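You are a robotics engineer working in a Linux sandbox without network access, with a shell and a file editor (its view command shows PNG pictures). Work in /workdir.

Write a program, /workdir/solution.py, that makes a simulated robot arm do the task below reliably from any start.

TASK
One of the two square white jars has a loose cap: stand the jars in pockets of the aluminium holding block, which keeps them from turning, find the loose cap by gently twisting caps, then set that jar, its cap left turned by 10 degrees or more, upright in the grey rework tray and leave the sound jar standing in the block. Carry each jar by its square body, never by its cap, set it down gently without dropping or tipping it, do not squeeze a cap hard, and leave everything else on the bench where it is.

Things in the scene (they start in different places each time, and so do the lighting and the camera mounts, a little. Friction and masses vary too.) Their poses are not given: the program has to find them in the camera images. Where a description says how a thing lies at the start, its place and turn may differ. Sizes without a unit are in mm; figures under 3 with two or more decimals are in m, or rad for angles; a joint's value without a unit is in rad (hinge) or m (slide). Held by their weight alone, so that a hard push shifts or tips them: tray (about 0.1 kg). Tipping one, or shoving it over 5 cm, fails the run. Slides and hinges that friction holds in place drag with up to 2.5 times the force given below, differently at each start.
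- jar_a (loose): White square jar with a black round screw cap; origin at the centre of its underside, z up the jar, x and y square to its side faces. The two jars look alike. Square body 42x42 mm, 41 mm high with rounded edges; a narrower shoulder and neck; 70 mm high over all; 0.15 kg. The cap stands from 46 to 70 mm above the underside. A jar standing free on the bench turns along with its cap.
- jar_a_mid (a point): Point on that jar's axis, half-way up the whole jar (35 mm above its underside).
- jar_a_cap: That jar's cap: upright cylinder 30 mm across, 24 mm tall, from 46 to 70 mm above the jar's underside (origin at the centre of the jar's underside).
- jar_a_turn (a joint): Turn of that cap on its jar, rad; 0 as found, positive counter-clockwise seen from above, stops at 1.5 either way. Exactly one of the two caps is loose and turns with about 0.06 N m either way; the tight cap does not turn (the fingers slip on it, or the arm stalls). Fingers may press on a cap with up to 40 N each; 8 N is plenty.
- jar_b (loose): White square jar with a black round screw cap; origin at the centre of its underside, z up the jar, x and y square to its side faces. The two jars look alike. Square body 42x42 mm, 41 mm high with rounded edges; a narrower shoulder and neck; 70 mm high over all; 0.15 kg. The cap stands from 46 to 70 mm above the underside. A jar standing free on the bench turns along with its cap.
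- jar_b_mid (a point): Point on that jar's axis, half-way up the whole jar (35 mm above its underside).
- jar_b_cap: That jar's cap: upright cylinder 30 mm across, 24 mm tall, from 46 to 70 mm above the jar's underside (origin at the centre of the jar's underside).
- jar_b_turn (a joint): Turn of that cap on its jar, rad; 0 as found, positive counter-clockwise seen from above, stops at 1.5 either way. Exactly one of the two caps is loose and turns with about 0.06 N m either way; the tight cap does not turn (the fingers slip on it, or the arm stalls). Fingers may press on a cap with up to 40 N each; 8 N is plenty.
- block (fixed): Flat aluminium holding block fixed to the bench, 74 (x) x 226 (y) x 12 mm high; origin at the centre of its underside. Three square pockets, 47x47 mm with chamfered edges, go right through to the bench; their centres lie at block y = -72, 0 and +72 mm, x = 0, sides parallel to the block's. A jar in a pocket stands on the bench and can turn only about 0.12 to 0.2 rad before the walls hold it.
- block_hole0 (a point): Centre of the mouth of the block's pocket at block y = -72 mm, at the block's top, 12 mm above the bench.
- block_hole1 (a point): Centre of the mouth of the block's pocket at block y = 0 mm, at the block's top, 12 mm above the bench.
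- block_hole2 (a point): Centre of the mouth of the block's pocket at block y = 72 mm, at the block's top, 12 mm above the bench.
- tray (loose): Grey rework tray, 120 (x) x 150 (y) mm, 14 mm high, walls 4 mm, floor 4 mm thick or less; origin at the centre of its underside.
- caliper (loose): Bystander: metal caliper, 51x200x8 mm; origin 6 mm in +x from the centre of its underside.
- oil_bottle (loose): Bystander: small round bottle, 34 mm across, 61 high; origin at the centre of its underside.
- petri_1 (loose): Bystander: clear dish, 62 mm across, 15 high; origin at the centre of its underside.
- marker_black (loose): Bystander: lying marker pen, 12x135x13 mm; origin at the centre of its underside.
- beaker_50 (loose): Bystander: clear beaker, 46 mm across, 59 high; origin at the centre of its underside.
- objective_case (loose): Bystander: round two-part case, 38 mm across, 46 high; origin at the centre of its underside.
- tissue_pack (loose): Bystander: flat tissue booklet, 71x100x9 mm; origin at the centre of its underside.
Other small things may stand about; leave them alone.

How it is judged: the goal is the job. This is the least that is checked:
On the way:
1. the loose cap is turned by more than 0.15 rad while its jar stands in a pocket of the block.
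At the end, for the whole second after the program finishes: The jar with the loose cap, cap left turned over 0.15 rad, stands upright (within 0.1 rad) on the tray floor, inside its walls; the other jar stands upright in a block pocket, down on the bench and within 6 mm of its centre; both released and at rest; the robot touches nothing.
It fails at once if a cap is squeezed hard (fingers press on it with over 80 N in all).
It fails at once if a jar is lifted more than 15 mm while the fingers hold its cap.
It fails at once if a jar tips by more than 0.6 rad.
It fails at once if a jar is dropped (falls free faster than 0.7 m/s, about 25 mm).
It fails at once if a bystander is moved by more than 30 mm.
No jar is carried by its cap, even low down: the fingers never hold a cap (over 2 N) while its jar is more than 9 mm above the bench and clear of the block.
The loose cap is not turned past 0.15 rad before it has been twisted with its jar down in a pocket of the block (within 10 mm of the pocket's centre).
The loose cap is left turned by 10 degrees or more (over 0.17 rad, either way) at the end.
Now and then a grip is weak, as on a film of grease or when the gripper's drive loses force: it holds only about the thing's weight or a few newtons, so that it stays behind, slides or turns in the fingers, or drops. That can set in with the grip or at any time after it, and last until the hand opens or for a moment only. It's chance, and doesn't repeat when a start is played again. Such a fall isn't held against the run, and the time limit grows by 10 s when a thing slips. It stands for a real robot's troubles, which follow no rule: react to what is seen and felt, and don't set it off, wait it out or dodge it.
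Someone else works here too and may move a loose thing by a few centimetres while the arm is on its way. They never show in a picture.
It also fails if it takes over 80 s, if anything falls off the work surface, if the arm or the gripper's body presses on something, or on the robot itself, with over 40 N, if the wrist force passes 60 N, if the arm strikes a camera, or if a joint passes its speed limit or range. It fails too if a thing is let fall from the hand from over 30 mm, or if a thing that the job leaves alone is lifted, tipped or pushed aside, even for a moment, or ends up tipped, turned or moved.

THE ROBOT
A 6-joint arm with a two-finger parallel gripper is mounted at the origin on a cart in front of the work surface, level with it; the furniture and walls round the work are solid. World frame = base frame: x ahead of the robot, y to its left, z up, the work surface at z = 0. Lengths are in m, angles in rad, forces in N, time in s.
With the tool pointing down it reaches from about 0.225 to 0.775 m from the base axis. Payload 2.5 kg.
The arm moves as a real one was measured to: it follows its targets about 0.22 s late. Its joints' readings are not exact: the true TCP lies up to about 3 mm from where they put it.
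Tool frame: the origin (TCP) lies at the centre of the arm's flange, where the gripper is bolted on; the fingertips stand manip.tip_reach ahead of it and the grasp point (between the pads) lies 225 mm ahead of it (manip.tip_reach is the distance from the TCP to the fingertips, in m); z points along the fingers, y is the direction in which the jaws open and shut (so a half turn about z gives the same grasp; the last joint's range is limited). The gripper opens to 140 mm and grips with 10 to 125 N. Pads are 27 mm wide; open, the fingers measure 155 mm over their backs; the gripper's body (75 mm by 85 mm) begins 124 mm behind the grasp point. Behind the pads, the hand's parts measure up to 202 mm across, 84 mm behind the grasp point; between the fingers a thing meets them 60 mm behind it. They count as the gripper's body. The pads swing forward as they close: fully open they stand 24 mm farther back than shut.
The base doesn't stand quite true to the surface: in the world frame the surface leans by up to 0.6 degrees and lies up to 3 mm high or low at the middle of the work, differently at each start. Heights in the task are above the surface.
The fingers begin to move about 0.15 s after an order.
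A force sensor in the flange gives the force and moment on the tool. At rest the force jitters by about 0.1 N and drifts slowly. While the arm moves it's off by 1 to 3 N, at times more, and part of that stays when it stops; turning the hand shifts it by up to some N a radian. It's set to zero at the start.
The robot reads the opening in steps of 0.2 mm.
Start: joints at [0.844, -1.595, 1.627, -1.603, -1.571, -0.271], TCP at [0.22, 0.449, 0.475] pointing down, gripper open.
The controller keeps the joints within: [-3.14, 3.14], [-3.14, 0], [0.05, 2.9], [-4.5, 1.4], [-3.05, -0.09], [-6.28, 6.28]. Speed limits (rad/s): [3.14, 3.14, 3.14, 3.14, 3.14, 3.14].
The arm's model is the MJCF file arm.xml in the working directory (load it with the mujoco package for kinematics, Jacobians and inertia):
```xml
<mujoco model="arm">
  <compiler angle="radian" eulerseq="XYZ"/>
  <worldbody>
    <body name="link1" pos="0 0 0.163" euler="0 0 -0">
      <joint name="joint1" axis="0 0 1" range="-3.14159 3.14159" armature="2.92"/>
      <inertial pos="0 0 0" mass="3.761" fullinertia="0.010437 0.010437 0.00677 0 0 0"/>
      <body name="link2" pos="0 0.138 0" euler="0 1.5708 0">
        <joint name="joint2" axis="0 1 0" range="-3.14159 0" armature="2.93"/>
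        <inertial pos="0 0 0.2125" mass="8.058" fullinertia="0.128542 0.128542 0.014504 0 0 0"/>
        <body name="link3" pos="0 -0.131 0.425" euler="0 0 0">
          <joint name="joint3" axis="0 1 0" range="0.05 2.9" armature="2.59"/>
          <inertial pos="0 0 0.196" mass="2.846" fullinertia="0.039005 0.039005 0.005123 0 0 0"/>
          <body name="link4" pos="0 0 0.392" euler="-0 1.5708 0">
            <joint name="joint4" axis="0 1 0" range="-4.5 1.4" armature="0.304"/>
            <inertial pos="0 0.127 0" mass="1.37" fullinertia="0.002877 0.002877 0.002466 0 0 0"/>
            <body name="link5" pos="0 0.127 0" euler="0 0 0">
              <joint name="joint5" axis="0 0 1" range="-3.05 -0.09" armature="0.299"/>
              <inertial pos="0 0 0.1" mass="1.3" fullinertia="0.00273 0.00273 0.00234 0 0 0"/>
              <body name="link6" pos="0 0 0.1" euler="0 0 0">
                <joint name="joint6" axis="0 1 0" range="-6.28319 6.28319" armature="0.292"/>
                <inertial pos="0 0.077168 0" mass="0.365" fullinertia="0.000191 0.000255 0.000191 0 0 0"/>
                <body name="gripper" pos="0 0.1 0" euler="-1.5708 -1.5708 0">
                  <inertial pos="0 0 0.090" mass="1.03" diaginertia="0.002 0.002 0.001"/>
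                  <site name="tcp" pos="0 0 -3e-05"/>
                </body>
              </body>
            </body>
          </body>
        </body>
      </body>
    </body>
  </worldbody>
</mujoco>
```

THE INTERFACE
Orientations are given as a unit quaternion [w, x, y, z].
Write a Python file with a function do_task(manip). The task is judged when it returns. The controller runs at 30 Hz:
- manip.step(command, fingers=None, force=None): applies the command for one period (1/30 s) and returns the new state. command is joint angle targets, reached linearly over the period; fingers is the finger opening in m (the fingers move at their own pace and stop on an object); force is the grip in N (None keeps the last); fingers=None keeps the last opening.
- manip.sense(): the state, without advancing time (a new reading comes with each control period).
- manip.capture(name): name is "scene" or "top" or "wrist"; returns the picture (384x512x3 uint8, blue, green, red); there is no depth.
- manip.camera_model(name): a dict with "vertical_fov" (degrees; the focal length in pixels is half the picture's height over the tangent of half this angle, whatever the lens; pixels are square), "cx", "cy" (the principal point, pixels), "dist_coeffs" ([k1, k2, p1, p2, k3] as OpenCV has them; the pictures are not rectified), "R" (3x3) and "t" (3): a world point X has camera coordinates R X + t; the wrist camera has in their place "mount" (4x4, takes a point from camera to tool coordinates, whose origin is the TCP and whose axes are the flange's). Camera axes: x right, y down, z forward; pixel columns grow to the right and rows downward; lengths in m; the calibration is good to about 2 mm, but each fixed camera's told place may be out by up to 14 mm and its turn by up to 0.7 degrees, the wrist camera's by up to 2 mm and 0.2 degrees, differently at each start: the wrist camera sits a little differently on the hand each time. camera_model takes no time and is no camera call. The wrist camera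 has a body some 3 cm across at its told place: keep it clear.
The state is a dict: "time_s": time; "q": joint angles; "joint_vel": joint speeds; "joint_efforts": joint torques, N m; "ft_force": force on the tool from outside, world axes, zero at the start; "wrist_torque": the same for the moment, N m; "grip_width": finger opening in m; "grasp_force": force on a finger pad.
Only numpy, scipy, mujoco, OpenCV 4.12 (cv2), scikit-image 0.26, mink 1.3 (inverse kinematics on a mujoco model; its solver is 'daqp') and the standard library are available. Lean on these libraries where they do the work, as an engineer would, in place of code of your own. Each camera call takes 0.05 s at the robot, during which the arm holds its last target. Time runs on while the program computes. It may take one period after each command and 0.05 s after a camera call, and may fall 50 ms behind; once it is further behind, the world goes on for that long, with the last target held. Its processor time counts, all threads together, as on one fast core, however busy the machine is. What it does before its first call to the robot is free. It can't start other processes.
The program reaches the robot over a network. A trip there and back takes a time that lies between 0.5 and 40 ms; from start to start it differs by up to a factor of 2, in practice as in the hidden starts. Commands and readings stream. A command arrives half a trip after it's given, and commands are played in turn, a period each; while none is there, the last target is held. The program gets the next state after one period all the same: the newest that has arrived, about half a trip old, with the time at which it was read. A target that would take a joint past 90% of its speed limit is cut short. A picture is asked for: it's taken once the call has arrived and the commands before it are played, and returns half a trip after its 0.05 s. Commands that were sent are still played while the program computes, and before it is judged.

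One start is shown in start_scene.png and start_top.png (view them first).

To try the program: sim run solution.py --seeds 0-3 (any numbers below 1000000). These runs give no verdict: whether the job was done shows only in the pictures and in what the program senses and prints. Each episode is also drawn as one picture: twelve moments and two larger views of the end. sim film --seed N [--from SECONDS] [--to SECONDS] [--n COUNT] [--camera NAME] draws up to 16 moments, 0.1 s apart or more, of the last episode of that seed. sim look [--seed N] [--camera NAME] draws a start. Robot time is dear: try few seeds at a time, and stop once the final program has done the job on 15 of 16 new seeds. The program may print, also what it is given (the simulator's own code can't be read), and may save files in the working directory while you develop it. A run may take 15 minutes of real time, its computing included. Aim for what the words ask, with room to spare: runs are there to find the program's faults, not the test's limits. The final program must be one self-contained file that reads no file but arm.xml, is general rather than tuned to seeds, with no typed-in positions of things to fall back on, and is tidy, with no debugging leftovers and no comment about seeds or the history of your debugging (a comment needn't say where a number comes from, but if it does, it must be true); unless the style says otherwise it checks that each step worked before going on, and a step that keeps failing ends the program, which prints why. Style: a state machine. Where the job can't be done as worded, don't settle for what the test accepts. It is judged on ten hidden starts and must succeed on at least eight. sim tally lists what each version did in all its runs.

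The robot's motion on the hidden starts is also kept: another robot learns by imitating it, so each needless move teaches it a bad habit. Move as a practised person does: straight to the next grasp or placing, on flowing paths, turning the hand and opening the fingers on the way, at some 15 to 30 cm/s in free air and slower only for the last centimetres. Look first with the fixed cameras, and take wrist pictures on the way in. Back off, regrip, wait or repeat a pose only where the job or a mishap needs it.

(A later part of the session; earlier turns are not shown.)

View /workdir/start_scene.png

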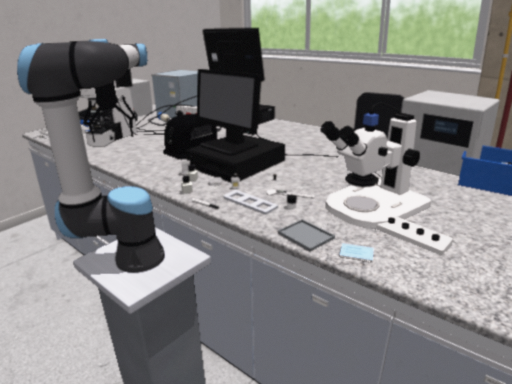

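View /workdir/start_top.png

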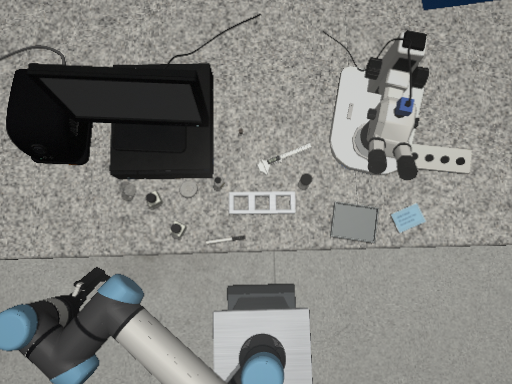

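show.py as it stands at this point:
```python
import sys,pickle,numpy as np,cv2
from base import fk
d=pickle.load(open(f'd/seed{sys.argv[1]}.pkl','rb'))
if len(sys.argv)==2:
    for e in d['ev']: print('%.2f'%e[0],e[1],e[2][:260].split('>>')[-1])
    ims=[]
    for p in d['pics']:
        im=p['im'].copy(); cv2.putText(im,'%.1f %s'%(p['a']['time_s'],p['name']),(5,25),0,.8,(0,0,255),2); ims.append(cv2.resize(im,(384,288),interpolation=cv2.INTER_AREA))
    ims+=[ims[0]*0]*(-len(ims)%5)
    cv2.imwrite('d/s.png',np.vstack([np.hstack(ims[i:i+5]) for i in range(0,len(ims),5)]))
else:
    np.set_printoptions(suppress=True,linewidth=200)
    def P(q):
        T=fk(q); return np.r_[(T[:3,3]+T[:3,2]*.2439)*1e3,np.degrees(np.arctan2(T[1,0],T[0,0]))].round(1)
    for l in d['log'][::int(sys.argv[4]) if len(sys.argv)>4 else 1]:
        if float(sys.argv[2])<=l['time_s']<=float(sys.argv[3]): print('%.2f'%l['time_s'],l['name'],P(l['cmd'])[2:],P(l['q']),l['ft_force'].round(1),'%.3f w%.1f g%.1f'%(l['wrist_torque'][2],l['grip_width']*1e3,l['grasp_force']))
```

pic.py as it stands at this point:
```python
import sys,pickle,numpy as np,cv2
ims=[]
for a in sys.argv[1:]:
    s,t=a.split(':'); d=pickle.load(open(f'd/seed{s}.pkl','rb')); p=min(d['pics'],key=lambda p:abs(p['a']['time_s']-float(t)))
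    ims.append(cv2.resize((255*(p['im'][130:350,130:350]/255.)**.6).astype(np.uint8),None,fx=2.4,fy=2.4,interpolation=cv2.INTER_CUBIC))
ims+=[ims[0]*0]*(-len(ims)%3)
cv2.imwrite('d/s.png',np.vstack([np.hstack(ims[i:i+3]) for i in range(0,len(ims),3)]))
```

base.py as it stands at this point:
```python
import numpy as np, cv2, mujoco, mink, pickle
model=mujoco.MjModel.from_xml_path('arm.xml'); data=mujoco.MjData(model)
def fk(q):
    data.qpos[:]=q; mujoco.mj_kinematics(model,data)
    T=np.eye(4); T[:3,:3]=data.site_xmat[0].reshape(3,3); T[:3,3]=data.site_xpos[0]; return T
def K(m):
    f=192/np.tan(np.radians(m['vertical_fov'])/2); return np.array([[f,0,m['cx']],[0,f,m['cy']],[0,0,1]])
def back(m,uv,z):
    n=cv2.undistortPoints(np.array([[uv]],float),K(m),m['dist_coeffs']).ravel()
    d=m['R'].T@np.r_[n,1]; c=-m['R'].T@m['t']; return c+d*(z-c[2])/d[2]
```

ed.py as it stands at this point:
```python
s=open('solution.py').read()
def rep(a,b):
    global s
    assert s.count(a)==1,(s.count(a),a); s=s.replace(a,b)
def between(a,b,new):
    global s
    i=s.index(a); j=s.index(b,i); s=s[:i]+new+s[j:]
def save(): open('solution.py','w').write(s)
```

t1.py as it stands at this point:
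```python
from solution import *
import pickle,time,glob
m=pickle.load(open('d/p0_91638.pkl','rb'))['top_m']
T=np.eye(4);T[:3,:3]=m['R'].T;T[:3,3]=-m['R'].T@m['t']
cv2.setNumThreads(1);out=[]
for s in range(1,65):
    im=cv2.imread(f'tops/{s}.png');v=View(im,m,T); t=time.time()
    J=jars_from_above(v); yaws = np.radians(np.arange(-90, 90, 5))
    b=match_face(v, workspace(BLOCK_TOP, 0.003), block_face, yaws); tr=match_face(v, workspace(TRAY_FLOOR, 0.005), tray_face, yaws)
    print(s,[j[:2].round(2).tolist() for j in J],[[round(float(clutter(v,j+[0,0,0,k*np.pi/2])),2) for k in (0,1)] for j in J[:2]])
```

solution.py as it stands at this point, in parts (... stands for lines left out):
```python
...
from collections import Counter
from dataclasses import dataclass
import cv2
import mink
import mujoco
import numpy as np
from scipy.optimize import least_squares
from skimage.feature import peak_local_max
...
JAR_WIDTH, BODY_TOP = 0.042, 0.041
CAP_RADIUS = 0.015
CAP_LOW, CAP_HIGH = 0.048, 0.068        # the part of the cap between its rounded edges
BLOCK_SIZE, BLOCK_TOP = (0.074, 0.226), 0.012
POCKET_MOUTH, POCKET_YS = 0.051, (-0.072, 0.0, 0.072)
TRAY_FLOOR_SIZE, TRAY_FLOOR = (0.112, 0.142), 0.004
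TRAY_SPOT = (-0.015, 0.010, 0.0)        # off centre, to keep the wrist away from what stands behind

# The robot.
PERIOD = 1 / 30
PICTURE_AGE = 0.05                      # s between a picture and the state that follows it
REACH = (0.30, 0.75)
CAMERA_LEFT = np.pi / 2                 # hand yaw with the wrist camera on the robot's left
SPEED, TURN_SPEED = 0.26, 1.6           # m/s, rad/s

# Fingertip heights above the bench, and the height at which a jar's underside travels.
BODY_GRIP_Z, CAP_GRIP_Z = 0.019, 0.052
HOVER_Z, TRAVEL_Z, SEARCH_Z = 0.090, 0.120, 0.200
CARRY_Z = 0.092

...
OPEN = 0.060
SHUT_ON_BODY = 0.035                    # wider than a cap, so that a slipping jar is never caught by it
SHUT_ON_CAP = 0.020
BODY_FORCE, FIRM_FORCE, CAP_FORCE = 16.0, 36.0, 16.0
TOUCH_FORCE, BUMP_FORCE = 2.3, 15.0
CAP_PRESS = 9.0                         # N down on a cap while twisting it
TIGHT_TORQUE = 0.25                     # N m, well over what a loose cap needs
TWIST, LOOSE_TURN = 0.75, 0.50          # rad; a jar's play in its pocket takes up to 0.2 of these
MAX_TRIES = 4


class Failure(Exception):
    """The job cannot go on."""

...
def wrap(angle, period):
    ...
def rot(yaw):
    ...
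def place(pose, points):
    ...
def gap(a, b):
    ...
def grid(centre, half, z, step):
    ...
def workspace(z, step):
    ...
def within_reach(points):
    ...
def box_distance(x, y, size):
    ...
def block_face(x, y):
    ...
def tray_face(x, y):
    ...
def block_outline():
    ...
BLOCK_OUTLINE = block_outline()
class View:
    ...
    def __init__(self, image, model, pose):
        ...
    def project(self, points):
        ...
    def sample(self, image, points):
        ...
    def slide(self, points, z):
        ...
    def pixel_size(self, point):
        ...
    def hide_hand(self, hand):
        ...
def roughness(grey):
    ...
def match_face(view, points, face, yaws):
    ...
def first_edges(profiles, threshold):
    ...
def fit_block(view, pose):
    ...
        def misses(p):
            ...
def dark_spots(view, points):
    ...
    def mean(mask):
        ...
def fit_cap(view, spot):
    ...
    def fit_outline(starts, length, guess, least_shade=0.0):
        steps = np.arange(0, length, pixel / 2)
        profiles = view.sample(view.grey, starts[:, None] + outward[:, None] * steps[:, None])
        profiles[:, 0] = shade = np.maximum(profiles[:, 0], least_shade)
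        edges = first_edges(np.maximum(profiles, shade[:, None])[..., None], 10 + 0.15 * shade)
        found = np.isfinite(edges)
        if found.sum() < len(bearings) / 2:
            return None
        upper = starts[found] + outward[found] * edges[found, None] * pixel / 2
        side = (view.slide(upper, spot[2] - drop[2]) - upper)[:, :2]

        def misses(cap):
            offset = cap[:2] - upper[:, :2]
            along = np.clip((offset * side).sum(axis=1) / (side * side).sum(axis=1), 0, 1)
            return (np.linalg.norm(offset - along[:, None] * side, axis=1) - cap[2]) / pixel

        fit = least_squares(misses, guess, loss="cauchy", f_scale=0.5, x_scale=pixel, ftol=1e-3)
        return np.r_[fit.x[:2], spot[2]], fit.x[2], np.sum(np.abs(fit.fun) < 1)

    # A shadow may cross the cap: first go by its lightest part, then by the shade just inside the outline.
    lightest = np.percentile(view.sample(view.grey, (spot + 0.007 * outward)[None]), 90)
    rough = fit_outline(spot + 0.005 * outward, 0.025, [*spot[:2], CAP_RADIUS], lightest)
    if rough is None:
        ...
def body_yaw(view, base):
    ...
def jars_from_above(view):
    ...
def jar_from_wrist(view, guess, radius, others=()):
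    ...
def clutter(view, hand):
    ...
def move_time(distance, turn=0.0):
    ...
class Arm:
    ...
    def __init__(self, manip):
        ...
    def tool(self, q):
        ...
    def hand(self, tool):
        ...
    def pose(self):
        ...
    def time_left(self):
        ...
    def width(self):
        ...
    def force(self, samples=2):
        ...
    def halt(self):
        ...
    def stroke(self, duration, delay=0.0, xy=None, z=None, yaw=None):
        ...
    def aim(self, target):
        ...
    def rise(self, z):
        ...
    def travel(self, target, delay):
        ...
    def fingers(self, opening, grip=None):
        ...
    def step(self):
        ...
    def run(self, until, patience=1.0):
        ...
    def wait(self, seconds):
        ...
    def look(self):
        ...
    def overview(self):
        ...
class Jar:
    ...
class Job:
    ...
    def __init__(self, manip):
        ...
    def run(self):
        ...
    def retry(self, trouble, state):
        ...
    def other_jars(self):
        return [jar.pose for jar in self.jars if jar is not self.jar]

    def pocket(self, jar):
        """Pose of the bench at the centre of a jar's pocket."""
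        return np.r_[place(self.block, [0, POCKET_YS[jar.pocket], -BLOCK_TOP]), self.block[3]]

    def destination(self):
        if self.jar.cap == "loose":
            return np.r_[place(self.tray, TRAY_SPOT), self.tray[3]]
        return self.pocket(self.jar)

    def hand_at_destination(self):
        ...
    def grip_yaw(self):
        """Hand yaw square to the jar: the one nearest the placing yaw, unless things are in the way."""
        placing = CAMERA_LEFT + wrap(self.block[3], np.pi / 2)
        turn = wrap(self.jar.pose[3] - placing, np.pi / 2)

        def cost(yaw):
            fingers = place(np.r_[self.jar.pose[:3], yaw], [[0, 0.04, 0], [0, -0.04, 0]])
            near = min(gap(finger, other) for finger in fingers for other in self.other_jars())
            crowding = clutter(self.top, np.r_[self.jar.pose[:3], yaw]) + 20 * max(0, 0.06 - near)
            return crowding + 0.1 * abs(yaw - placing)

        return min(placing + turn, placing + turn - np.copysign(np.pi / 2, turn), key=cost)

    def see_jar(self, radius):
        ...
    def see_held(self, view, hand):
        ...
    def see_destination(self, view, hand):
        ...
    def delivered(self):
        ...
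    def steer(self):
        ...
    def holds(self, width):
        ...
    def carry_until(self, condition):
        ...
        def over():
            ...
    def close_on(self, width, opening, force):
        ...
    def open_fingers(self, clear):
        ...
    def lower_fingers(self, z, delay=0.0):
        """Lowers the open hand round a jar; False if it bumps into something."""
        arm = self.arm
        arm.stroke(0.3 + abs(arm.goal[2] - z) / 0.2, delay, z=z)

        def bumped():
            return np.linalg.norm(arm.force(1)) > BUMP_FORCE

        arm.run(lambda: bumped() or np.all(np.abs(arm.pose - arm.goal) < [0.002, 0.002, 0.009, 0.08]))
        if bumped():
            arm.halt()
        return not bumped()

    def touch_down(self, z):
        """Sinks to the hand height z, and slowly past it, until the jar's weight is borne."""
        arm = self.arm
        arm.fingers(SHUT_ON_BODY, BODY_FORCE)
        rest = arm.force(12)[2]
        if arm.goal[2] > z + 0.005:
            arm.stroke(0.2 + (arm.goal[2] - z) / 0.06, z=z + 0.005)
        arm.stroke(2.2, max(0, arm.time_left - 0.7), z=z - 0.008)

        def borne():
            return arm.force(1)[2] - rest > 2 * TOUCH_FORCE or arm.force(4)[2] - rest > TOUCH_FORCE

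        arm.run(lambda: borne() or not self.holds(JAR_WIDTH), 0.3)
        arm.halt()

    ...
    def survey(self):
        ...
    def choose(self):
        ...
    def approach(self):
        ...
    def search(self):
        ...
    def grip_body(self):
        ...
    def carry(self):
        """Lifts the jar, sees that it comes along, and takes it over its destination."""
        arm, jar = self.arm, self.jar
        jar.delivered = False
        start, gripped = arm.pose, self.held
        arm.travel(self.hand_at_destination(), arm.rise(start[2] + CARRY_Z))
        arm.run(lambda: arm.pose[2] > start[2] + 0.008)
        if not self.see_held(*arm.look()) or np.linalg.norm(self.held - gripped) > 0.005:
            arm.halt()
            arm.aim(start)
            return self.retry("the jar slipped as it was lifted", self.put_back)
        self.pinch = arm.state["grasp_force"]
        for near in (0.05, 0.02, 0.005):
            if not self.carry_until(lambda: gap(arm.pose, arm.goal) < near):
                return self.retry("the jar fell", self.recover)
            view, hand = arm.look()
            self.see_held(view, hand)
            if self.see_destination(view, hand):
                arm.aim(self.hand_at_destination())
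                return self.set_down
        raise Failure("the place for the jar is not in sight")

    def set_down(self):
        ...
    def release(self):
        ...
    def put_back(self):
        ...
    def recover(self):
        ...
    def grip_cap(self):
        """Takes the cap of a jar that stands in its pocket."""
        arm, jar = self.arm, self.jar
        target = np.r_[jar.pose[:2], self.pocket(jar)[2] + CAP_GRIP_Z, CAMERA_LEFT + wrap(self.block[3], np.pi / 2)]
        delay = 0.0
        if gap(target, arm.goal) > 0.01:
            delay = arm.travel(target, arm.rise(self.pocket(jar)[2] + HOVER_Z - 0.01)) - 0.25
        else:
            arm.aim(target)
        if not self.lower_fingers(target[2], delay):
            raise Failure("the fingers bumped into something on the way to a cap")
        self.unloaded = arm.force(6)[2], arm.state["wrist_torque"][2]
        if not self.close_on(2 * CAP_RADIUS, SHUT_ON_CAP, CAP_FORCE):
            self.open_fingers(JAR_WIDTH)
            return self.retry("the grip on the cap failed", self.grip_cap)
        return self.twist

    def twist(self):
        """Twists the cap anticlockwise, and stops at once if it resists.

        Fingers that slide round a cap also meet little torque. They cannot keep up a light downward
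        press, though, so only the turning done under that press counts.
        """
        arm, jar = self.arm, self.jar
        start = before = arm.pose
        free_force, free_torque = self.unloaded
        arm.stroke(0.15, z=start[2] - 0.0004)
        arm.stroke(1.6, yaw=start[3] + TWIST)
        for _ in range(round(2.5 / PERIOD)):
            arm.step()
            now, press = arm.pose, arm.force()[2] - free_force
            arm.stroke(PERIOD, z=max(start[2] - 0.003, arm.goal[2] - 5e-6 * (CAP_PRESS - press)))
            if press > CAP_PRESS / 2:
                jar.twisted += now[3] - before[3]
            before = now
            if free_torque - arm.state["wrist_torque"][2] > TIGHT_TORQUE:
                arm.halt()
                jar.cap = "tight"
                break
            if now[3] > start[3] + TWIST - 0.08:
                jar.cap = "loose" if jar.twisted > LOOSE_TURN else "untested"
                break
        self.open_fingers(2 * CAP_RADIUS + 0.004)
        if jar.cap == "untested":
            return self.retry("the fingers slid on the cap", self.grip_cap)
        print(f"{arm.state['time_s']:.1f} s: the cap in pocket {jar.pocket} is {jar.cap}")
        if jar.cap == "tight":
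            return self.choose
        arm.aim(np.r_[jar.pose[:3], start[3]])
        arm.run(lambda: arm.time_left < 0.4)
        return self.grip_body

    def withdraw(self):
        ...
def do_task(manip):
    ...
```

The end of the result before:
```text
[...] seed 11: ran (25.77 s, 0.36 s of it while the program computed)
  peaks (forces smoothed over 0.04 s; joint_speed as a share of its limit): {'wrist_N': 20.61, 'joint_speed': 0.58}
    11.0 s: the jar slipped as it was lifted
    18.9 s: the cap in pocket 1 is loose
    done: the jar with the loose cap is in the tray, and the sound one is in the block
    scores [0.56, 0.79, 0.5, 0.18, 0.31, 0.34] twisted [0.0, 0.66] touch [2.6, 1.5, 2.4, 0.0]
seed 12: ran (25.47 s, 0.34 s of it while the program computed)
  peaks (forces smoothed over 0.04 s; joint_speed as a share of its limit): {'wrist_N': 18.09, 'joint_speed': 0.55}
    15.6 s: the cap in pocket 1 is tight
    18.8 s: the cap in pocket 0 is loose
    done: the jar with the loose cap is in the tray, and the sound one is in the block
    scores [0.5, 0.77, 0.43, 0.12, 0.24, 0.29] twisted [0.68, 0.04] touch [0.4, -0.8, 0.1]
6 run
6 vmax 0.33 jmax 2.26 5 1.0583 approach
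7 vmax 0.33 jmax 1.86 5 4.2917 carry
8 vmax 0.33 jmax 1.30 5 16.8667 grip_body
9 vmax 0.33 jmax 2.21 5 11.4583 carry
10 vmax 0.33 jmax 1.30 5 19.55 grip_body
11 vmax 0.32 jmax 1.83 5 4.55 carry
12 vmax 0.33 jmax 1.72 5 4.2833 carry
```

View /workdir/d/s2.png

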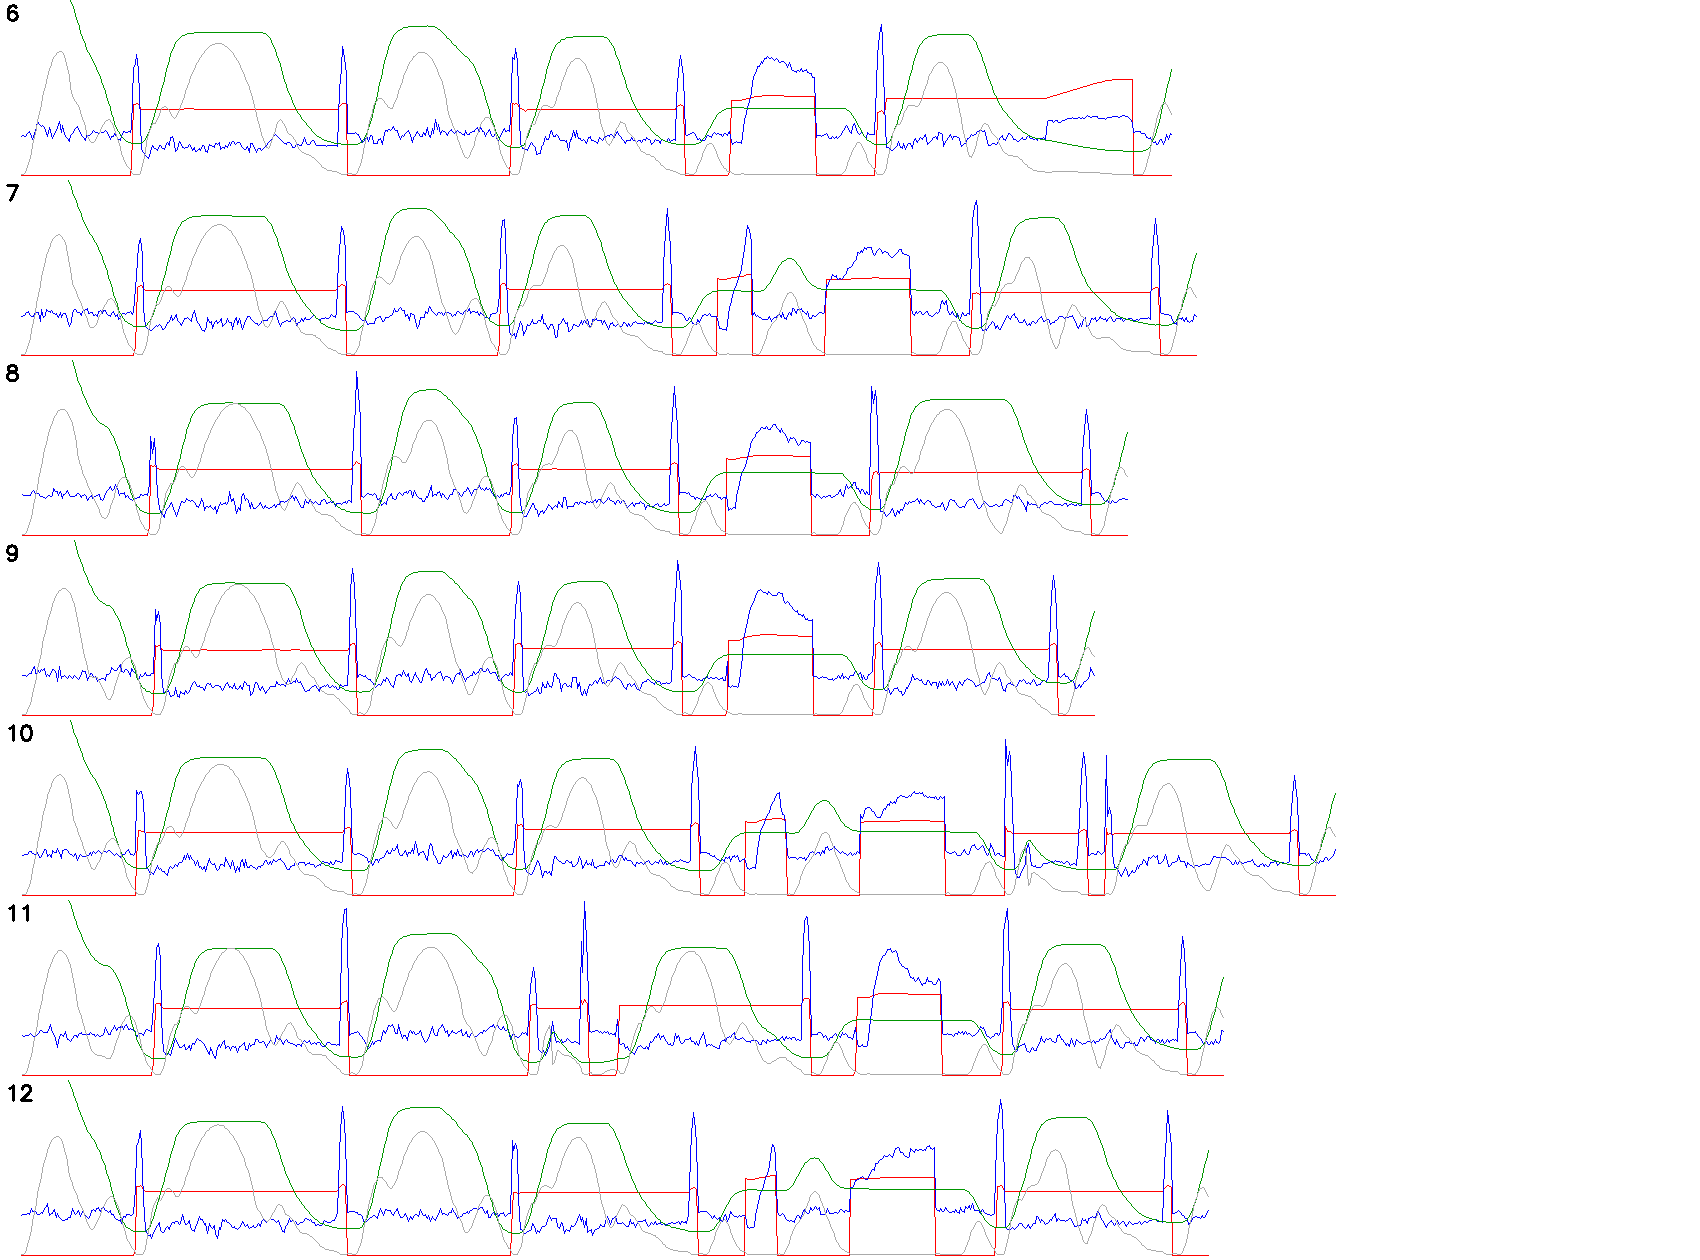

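```bash
cd /workdir; python show.py 10 | sed -n '26,48p'; python show.py 11 | sed -n '15,36p'; python pic.py 10:7 10:20.5 10:22.4 11:9.6 11:11 11:12.6
```

View /workdir/d/s.png

```text
12.05    see_destination True [498.9  41.7  12.6  -7. ] hand [493.4  76.9 113.5  82.8]
12.05 set_down 
12.67    see_held True [  0.1  -0.3 -19.4]
12.67    see_destination True [498.4  42.2  12.6  -7.3] hand [498.8  41.4  74.2  83. ]
13.83    touch_down 0.000455620324762325 [-3.  -0.5 11. ]
13.83 release 
14.08    see_jar True [498.8  42.    0.9  82. ] hand [498.1  42.   20.1  82.7] goal [498.1  42.   20.4  82.7]
14.08 choose 
14.08 grip_cap 
14.92 twist 
15.78    twist tight twisted 0.14
15.78 choose 
15.78 grip_cap 
17.22 twist 
19.35    twist loose twisted 0.68
19.35 grip_body 
20.12 carry 
20.47    see_held False [  0.    0.  -20.3]
20.47 put_back 
21.60    touch_down -0.004124899055391564 [-2.9  0.1  9.6]
21.60 recover 
21.89    see_jar True [490.5 -29.2   1.1  86. ] hand [489.8 -29.2  21.   83.1] goal [489.8 -29.2  21.2  83.1]
21.89 grip_body 
5.86    see_destination True [456.2 -25.3   6.4 -16.3] hand [432.9 -96.8  69.5  74.1]
6.83    touch_down 0.0025676594066059953 [-2.4  1.4 14.3]
6.83 release 
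7.08    see_jar True [436.4 -94.5  -2.7  72. ] hand [433.9 -94.3  14.9  73.7] goal [433.9 -94.3  15.2  73.7]
7.08 choose 
7.08 approach 
9.19    see_jar True [519.3 315.1  -9.7  24. ] hand [511.8 265.4 113.6  25.1] goal [519.7 307.2  87.3  24. ]
9.54    see_jar True [519.3 314.5  -9.3  24. ] hand [518.7 306.2  97.1  24.1] goal [519.3 315.1  87.3  24. ]
9.54 grip_body 
10.61 carry 
10.96    see_held True [  0.9  -2.2 -15. ]
10.96 put_back 
11.62    touch_down 0.0014960576651265566 [-5.1 -0.9 15.5]
11.62 recover 
11.92    see_jar True [521.4 313.1  -4.5  24. ] hand [519.4 314.5  10.4  24. ] goal [519.3 314.5  10.8  24. ]
11.92 grip_body 
12.38 carry 
12.73    see_held True [  0.4  -2.1 -18.3]
14.32    see_held True [  0.5  -2.  -18.3]
14.32    see_destination True [455.8 -28.5   8.1 -15.5] hand [463.6  10.8 105.8  72.3]
14.32 set_down 
14.90    see_held True [  0.5  -2.  -18.5]
```

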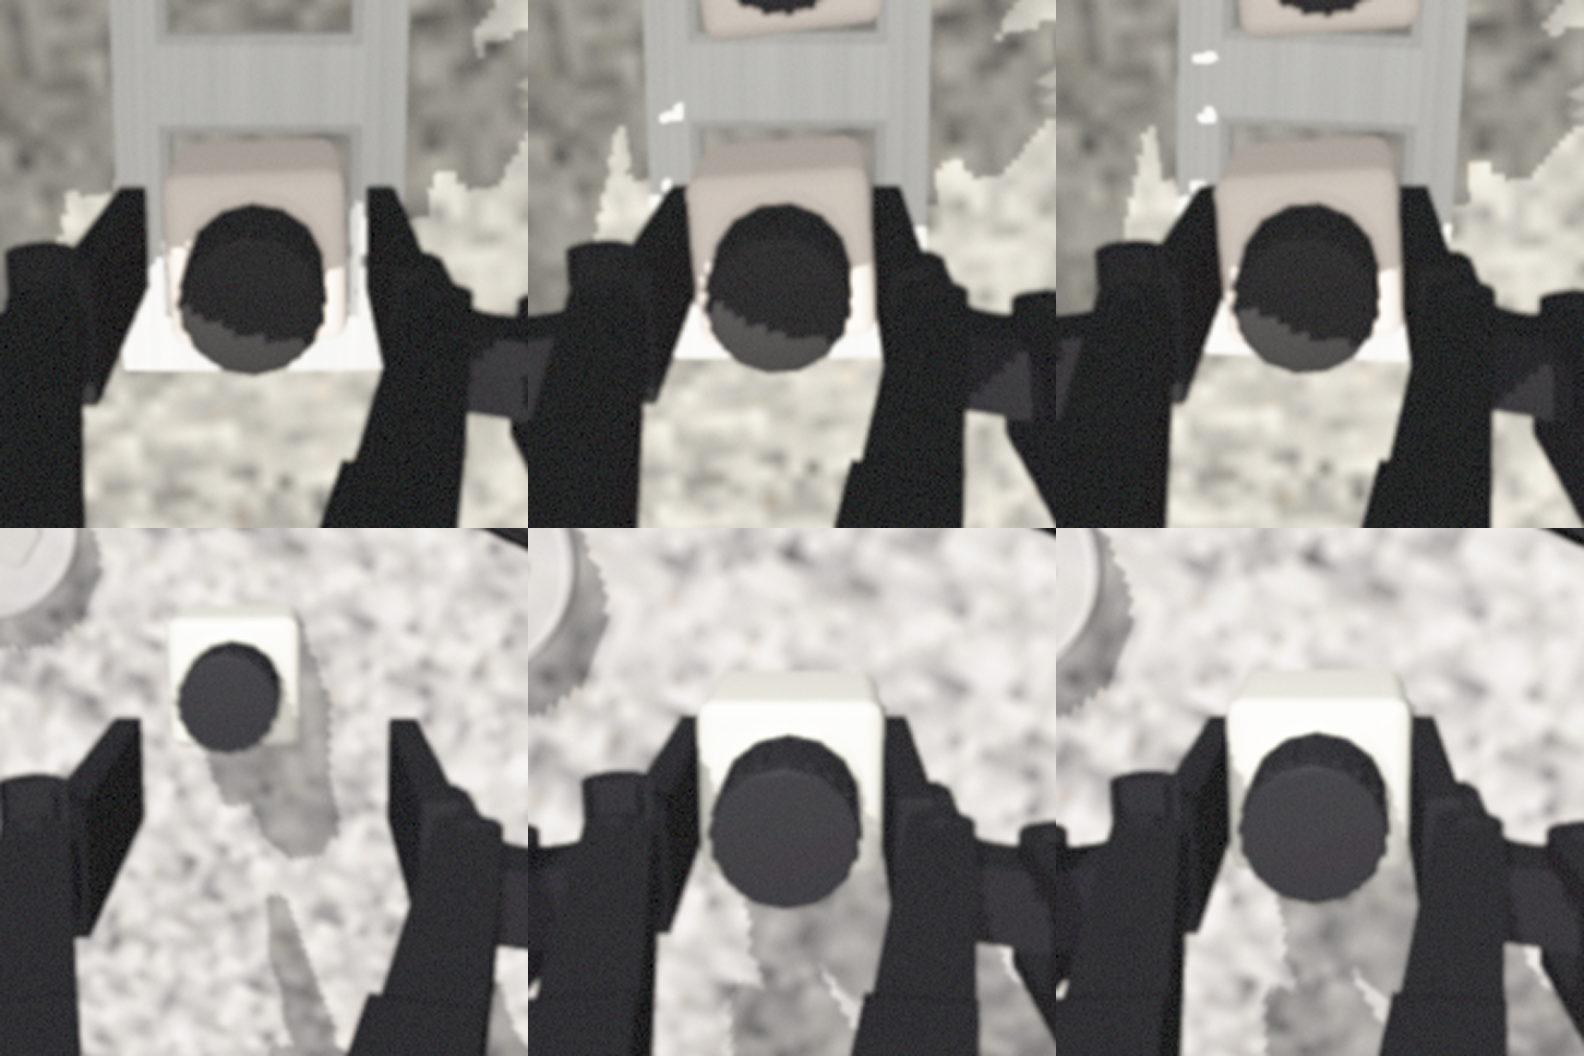

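```bash
cd /workdir; cat > t5.py <<'E'
import solution as N, pickle,sys,time,numpy as np
from base import fk
np.set_printoptions(suppress=True,linewidth=200)
def load(s):
    d=pickle.load(open(f'd/seed{s}.pkl','rb')); cam=d['cam']; out=[]
    for p in d['pics'][1:]:
        T=fk(p['a']['q']-p['a']['joint_vel']*.05); out.append((p,N.View(p['im'],cam,T@cam['mount']),T[:3,3]+T[:3,2]*.2439))
    return d,out
if __name__=='__main__':
  d,o=load(10)
  p,v,tip=min(o,key=lambda x:abs(x[0]['a']['time_s']-20.5)); g=tip-[0,0,.02]
  for sp in N.dark_spots(v,N.grid(g,(.035,.035),g[2]+.068,.002)): print((sp-g).round(4),N.fit_cap(v,sp))
  for gam in (1,1.5,2.2):
    R=[]
    for s in (3,4,6,7,8,9,10,11,12):
      d,o=load(s); L=d['log']; r=[]
      for i,(p,v,tip) in enumerate(o[:-1]):
        if p['name']=='approach' and o[i+1][0]['name']=='carry':
            p2,v2,tip2=o[i+1]
            for w in (v,v2): w.grey=(255*(w.grey/255)**gam).astype(np.float32)
            l=[l for l in L if l['name']=='carry' and l['time_s']>p['a']['time_s']][0]; zg=fk(l['q'])[2,3]-.2439
            b=N.jar_from_wrist(v,np.r_[tip[:2],0],.08); h=N.jar_from_wrist(v2,tip2-[0,0,.02],.015)
            r.append(np.nan if b is None or h is None else (b[2]-(zg+h[2]-tip2[2]))*1e3)
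      R+=r
    print(gam,np.round(R,1),np.nanmean(R),np.nanstd(R))
E
python t5.py
```

```text
[-0.036 -0.004  0.068] None
[0.    0.004 0.068] None
[ 0.036 -0.01   0.068] None
1 [-1.2 -1.1 -0.1 -2.   0.5 -0.1 -0.7  0.3 -2.8 -2.5 -2.6 -1.7 -0.6 -2.  -3.  -5.8 -1.2 -2.6] -1.619346303230339 1.4692994088272984
1.5 [ 1.5  0.2  1.7  0.2  3.1  2.   1.3  2.3 -1.2 -0.7 -0.8  0.   1.7  nan -1.  -3.4  1.2 -0.2] 0.4531546729743067 1.5596941055028697
2.2 [ 3.4  1.5  4.   2.   4.9  4.3  3.1  4.6  0.4  1.1  0.4  2.   3.7  1.7  0.6 -0.9  2.8  1.8] 2.2974706344014226 1.5951989518606045
```

```bash
cd /workdir; cat > t6.py <<'E'
from t5 import *
d,o=load(10)
p,v,tip=min(o,key=lambda x:abs(x[0]['a']['time_s']-20.5)); g=tip-[0,0,.02]
ls=N.least_squares
def L(*a,**k):
    f=ls(*a,**k); print(f.x,len(f.fun),(abs(f.fun)<1).sum(),f.nfev,f.fun.round(1)); return f
N.least_squares=L
sp=N.dark_spots(v,N.grid(g,(.035,.035),g[2]+.068,.002))[1]; N.fit_cap(v,sp)
E
python t6.py
```

```text
[ 0.49166728 -0.02411909  0.01315015] 72 16 10 [-0.1  0.8  0.2 -0.5 -1.2 -2.  -2.9 -4.2 -5.1 -5.4 -5.8 -6.8 -7.3 -7.1 -6.4 -6.5 -6.2 -5.3 -4.2 -3.8 -3.2 -2.  -0.4  0.5  1.4  2.3  3.   3.2  3.3  2.8  3.   3.   3.2  3.9  5.   5.3  5.7  5.8  7.3
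  0.6  1.4  0.1 -1.5 -0.3 -2.3 -2.6 -0.3 -1.5 -3.2 -4.7 -5.5 -2.8 -3.2 -3.6 -3.9 -3.3 -0.8 -0.2  0.3  0.9  2.3  8.9  8.1  7.9  6.   4.9  4.9  3.6  1.8  1.5  0.8  0.1]
```

```bash
cd /workdir; python - <<'E'
from ed import *
rep('''        fit = least_squares(misses, guess, loss="cauchy", f_scale=0.5, x_scale=pixel, ftol=1e-3)
''','''        for loss in ("soft_l1", "cauchy"):
            fit = least_squares(misses, guess, loss=loss, f_scale=0.5, x_scale=pixel, ftol=1e-3)
            guess = fit.x
''')
between("        arm.run(lambda: arm.pose[2] > start[2] + 0.008)","            arm.halt()\n            arm.aim(start)",'''
        def weak():
            return arm.state["grasp_force"] < 0.8 * BODY_FORCE

        arm.run(lambda: arm.pose[2] > start[2] + 0.008 or (arm.pose[2] > start[2] + 0.002 and weak()))
        if not weak():
            self.see_held(*arm.look())
        if weak() or self.held[2] < gripped[2] - 0.005:
''')
rep("        arm.aim(np.r_[jar.pose[:3], start[3]])\n","        arm.aim(np.r_[jar.pose[:3], self.pocket_yaw() + POCKET_PLAY / 2])\n")
rep("TWIST, LOOSE_TURN = 0.75, 0.50          # rad; a jar's play in its pocket takes up to 0.2 of these","POCKET_PLAY = 0.2                       # rad that a jar may turn before its pocket holds it\nTWIST, LOOSE_TURN = 0.75, POCKET_PLAY + 0.3")
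rep('''    def destination(self):''','''    def pocket_yaw(self):
        """Hand yaw that is square to the block, with the jaws across the row of pockets."""
        return CAMERA_LEFT + wrap(self.block[3], np.pi / 2)

    def destination(self):''')
rep("placing = CAMERA_LEFT + wrap(self.block[3], np.pi / 2)","placing = self.pocket_yaw()")
rep("CAP_GRIP_Z, CAMERA_LEFT + wrap(self.block[3], np.pi / 2)]","CAP_GRIP_Z, self.pocket_yaw()]")
rep("SPEED, TURN_SPEED = 0.26, 1.6 ","SPEED, TURN_SPEED = 0.26, 1.3 ")
save()
E
cat > t7.py <<'E'
from t5 import *
import glob,re
n=0;bad=0;T=[]
for f in sorted(glob.glob('d/seed*.pkl')):
    s=re.findall(r'\d+',f)[0]; d,o=load(s)
    for p,v,tip in o:
        if p['n']!='wrist': continue
        held=p['a']['grasp_force']>1; g=np.r_[tip[:2],tip[2]-.02 if held else 0]; Z=[]
        for k in range(4):
            t=time.time(); b=N.jar_from_wrist(v,g+np.random.uniform(-.003,.003,3),.015 if held else .09); T.append(time.time()-t); n+=1
            if b is None: bad+=1; print(s,p['a']['time_s'],p['name'])
            else: Z.append(b[2])
        if Z and np.ptp(Z)>.002: print('spread',s,p['a']['time_s'],np.round(Z,4))
print(n,bad,np.percentile(T,[50,99]))
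E
python t7.py; python t1.py | grep -v '^[0-9]* \[\[[^]]*\], \[[^]]*\]\] '
```

```text
10 5.1 carry
10 5.1 carry
10 5.1 carry
10 5.1 carry
10 5.7167 set_down
10 5.7167 set_down
10 5.7167 set_down
10 5.7167 set_down
10 7.1417 release
10 7.1417 release
10 7.1417 release
10 12.05 carry
10 12.05 carry
10 12.05 carry
10 12.6667 set_down
10 12.6667 set_down
10 12.6667 set_down
10 12.6667 set_down
10 14.0833 release
10 14.0833 release
10 14.0833 release
10 14.0833 release
10 20.4667 carry
10 20.4667 carry
10 20.4667 carry
10 20.4667 carry
10 22.475 carry
10 22.475 carry
10 22.475 carry
11 1.4583 approach
11 1.4583 approach
11 1.4583 approach
11 1.4583 approach
11 9.1917 approach
11 9.1917 approach
11 9.1917 approach
11 9.1917 approach
5 4.7 search
5 4.7 search
5 4.7 search
5 4.7 search
820 41 [0.01122451 0.04452893]
20 [[0.4, 0.39], [0.46, 0.23], [0.53, -0.05], [0.48, 0.28]] [[0.05, 0.01], [0.01, 0.02]]
58 [[0.44, 0.46], [0.46, 0.34], [0.35, 0.54]] [[0.05, 0.11], [0.06, 0.15]]
```

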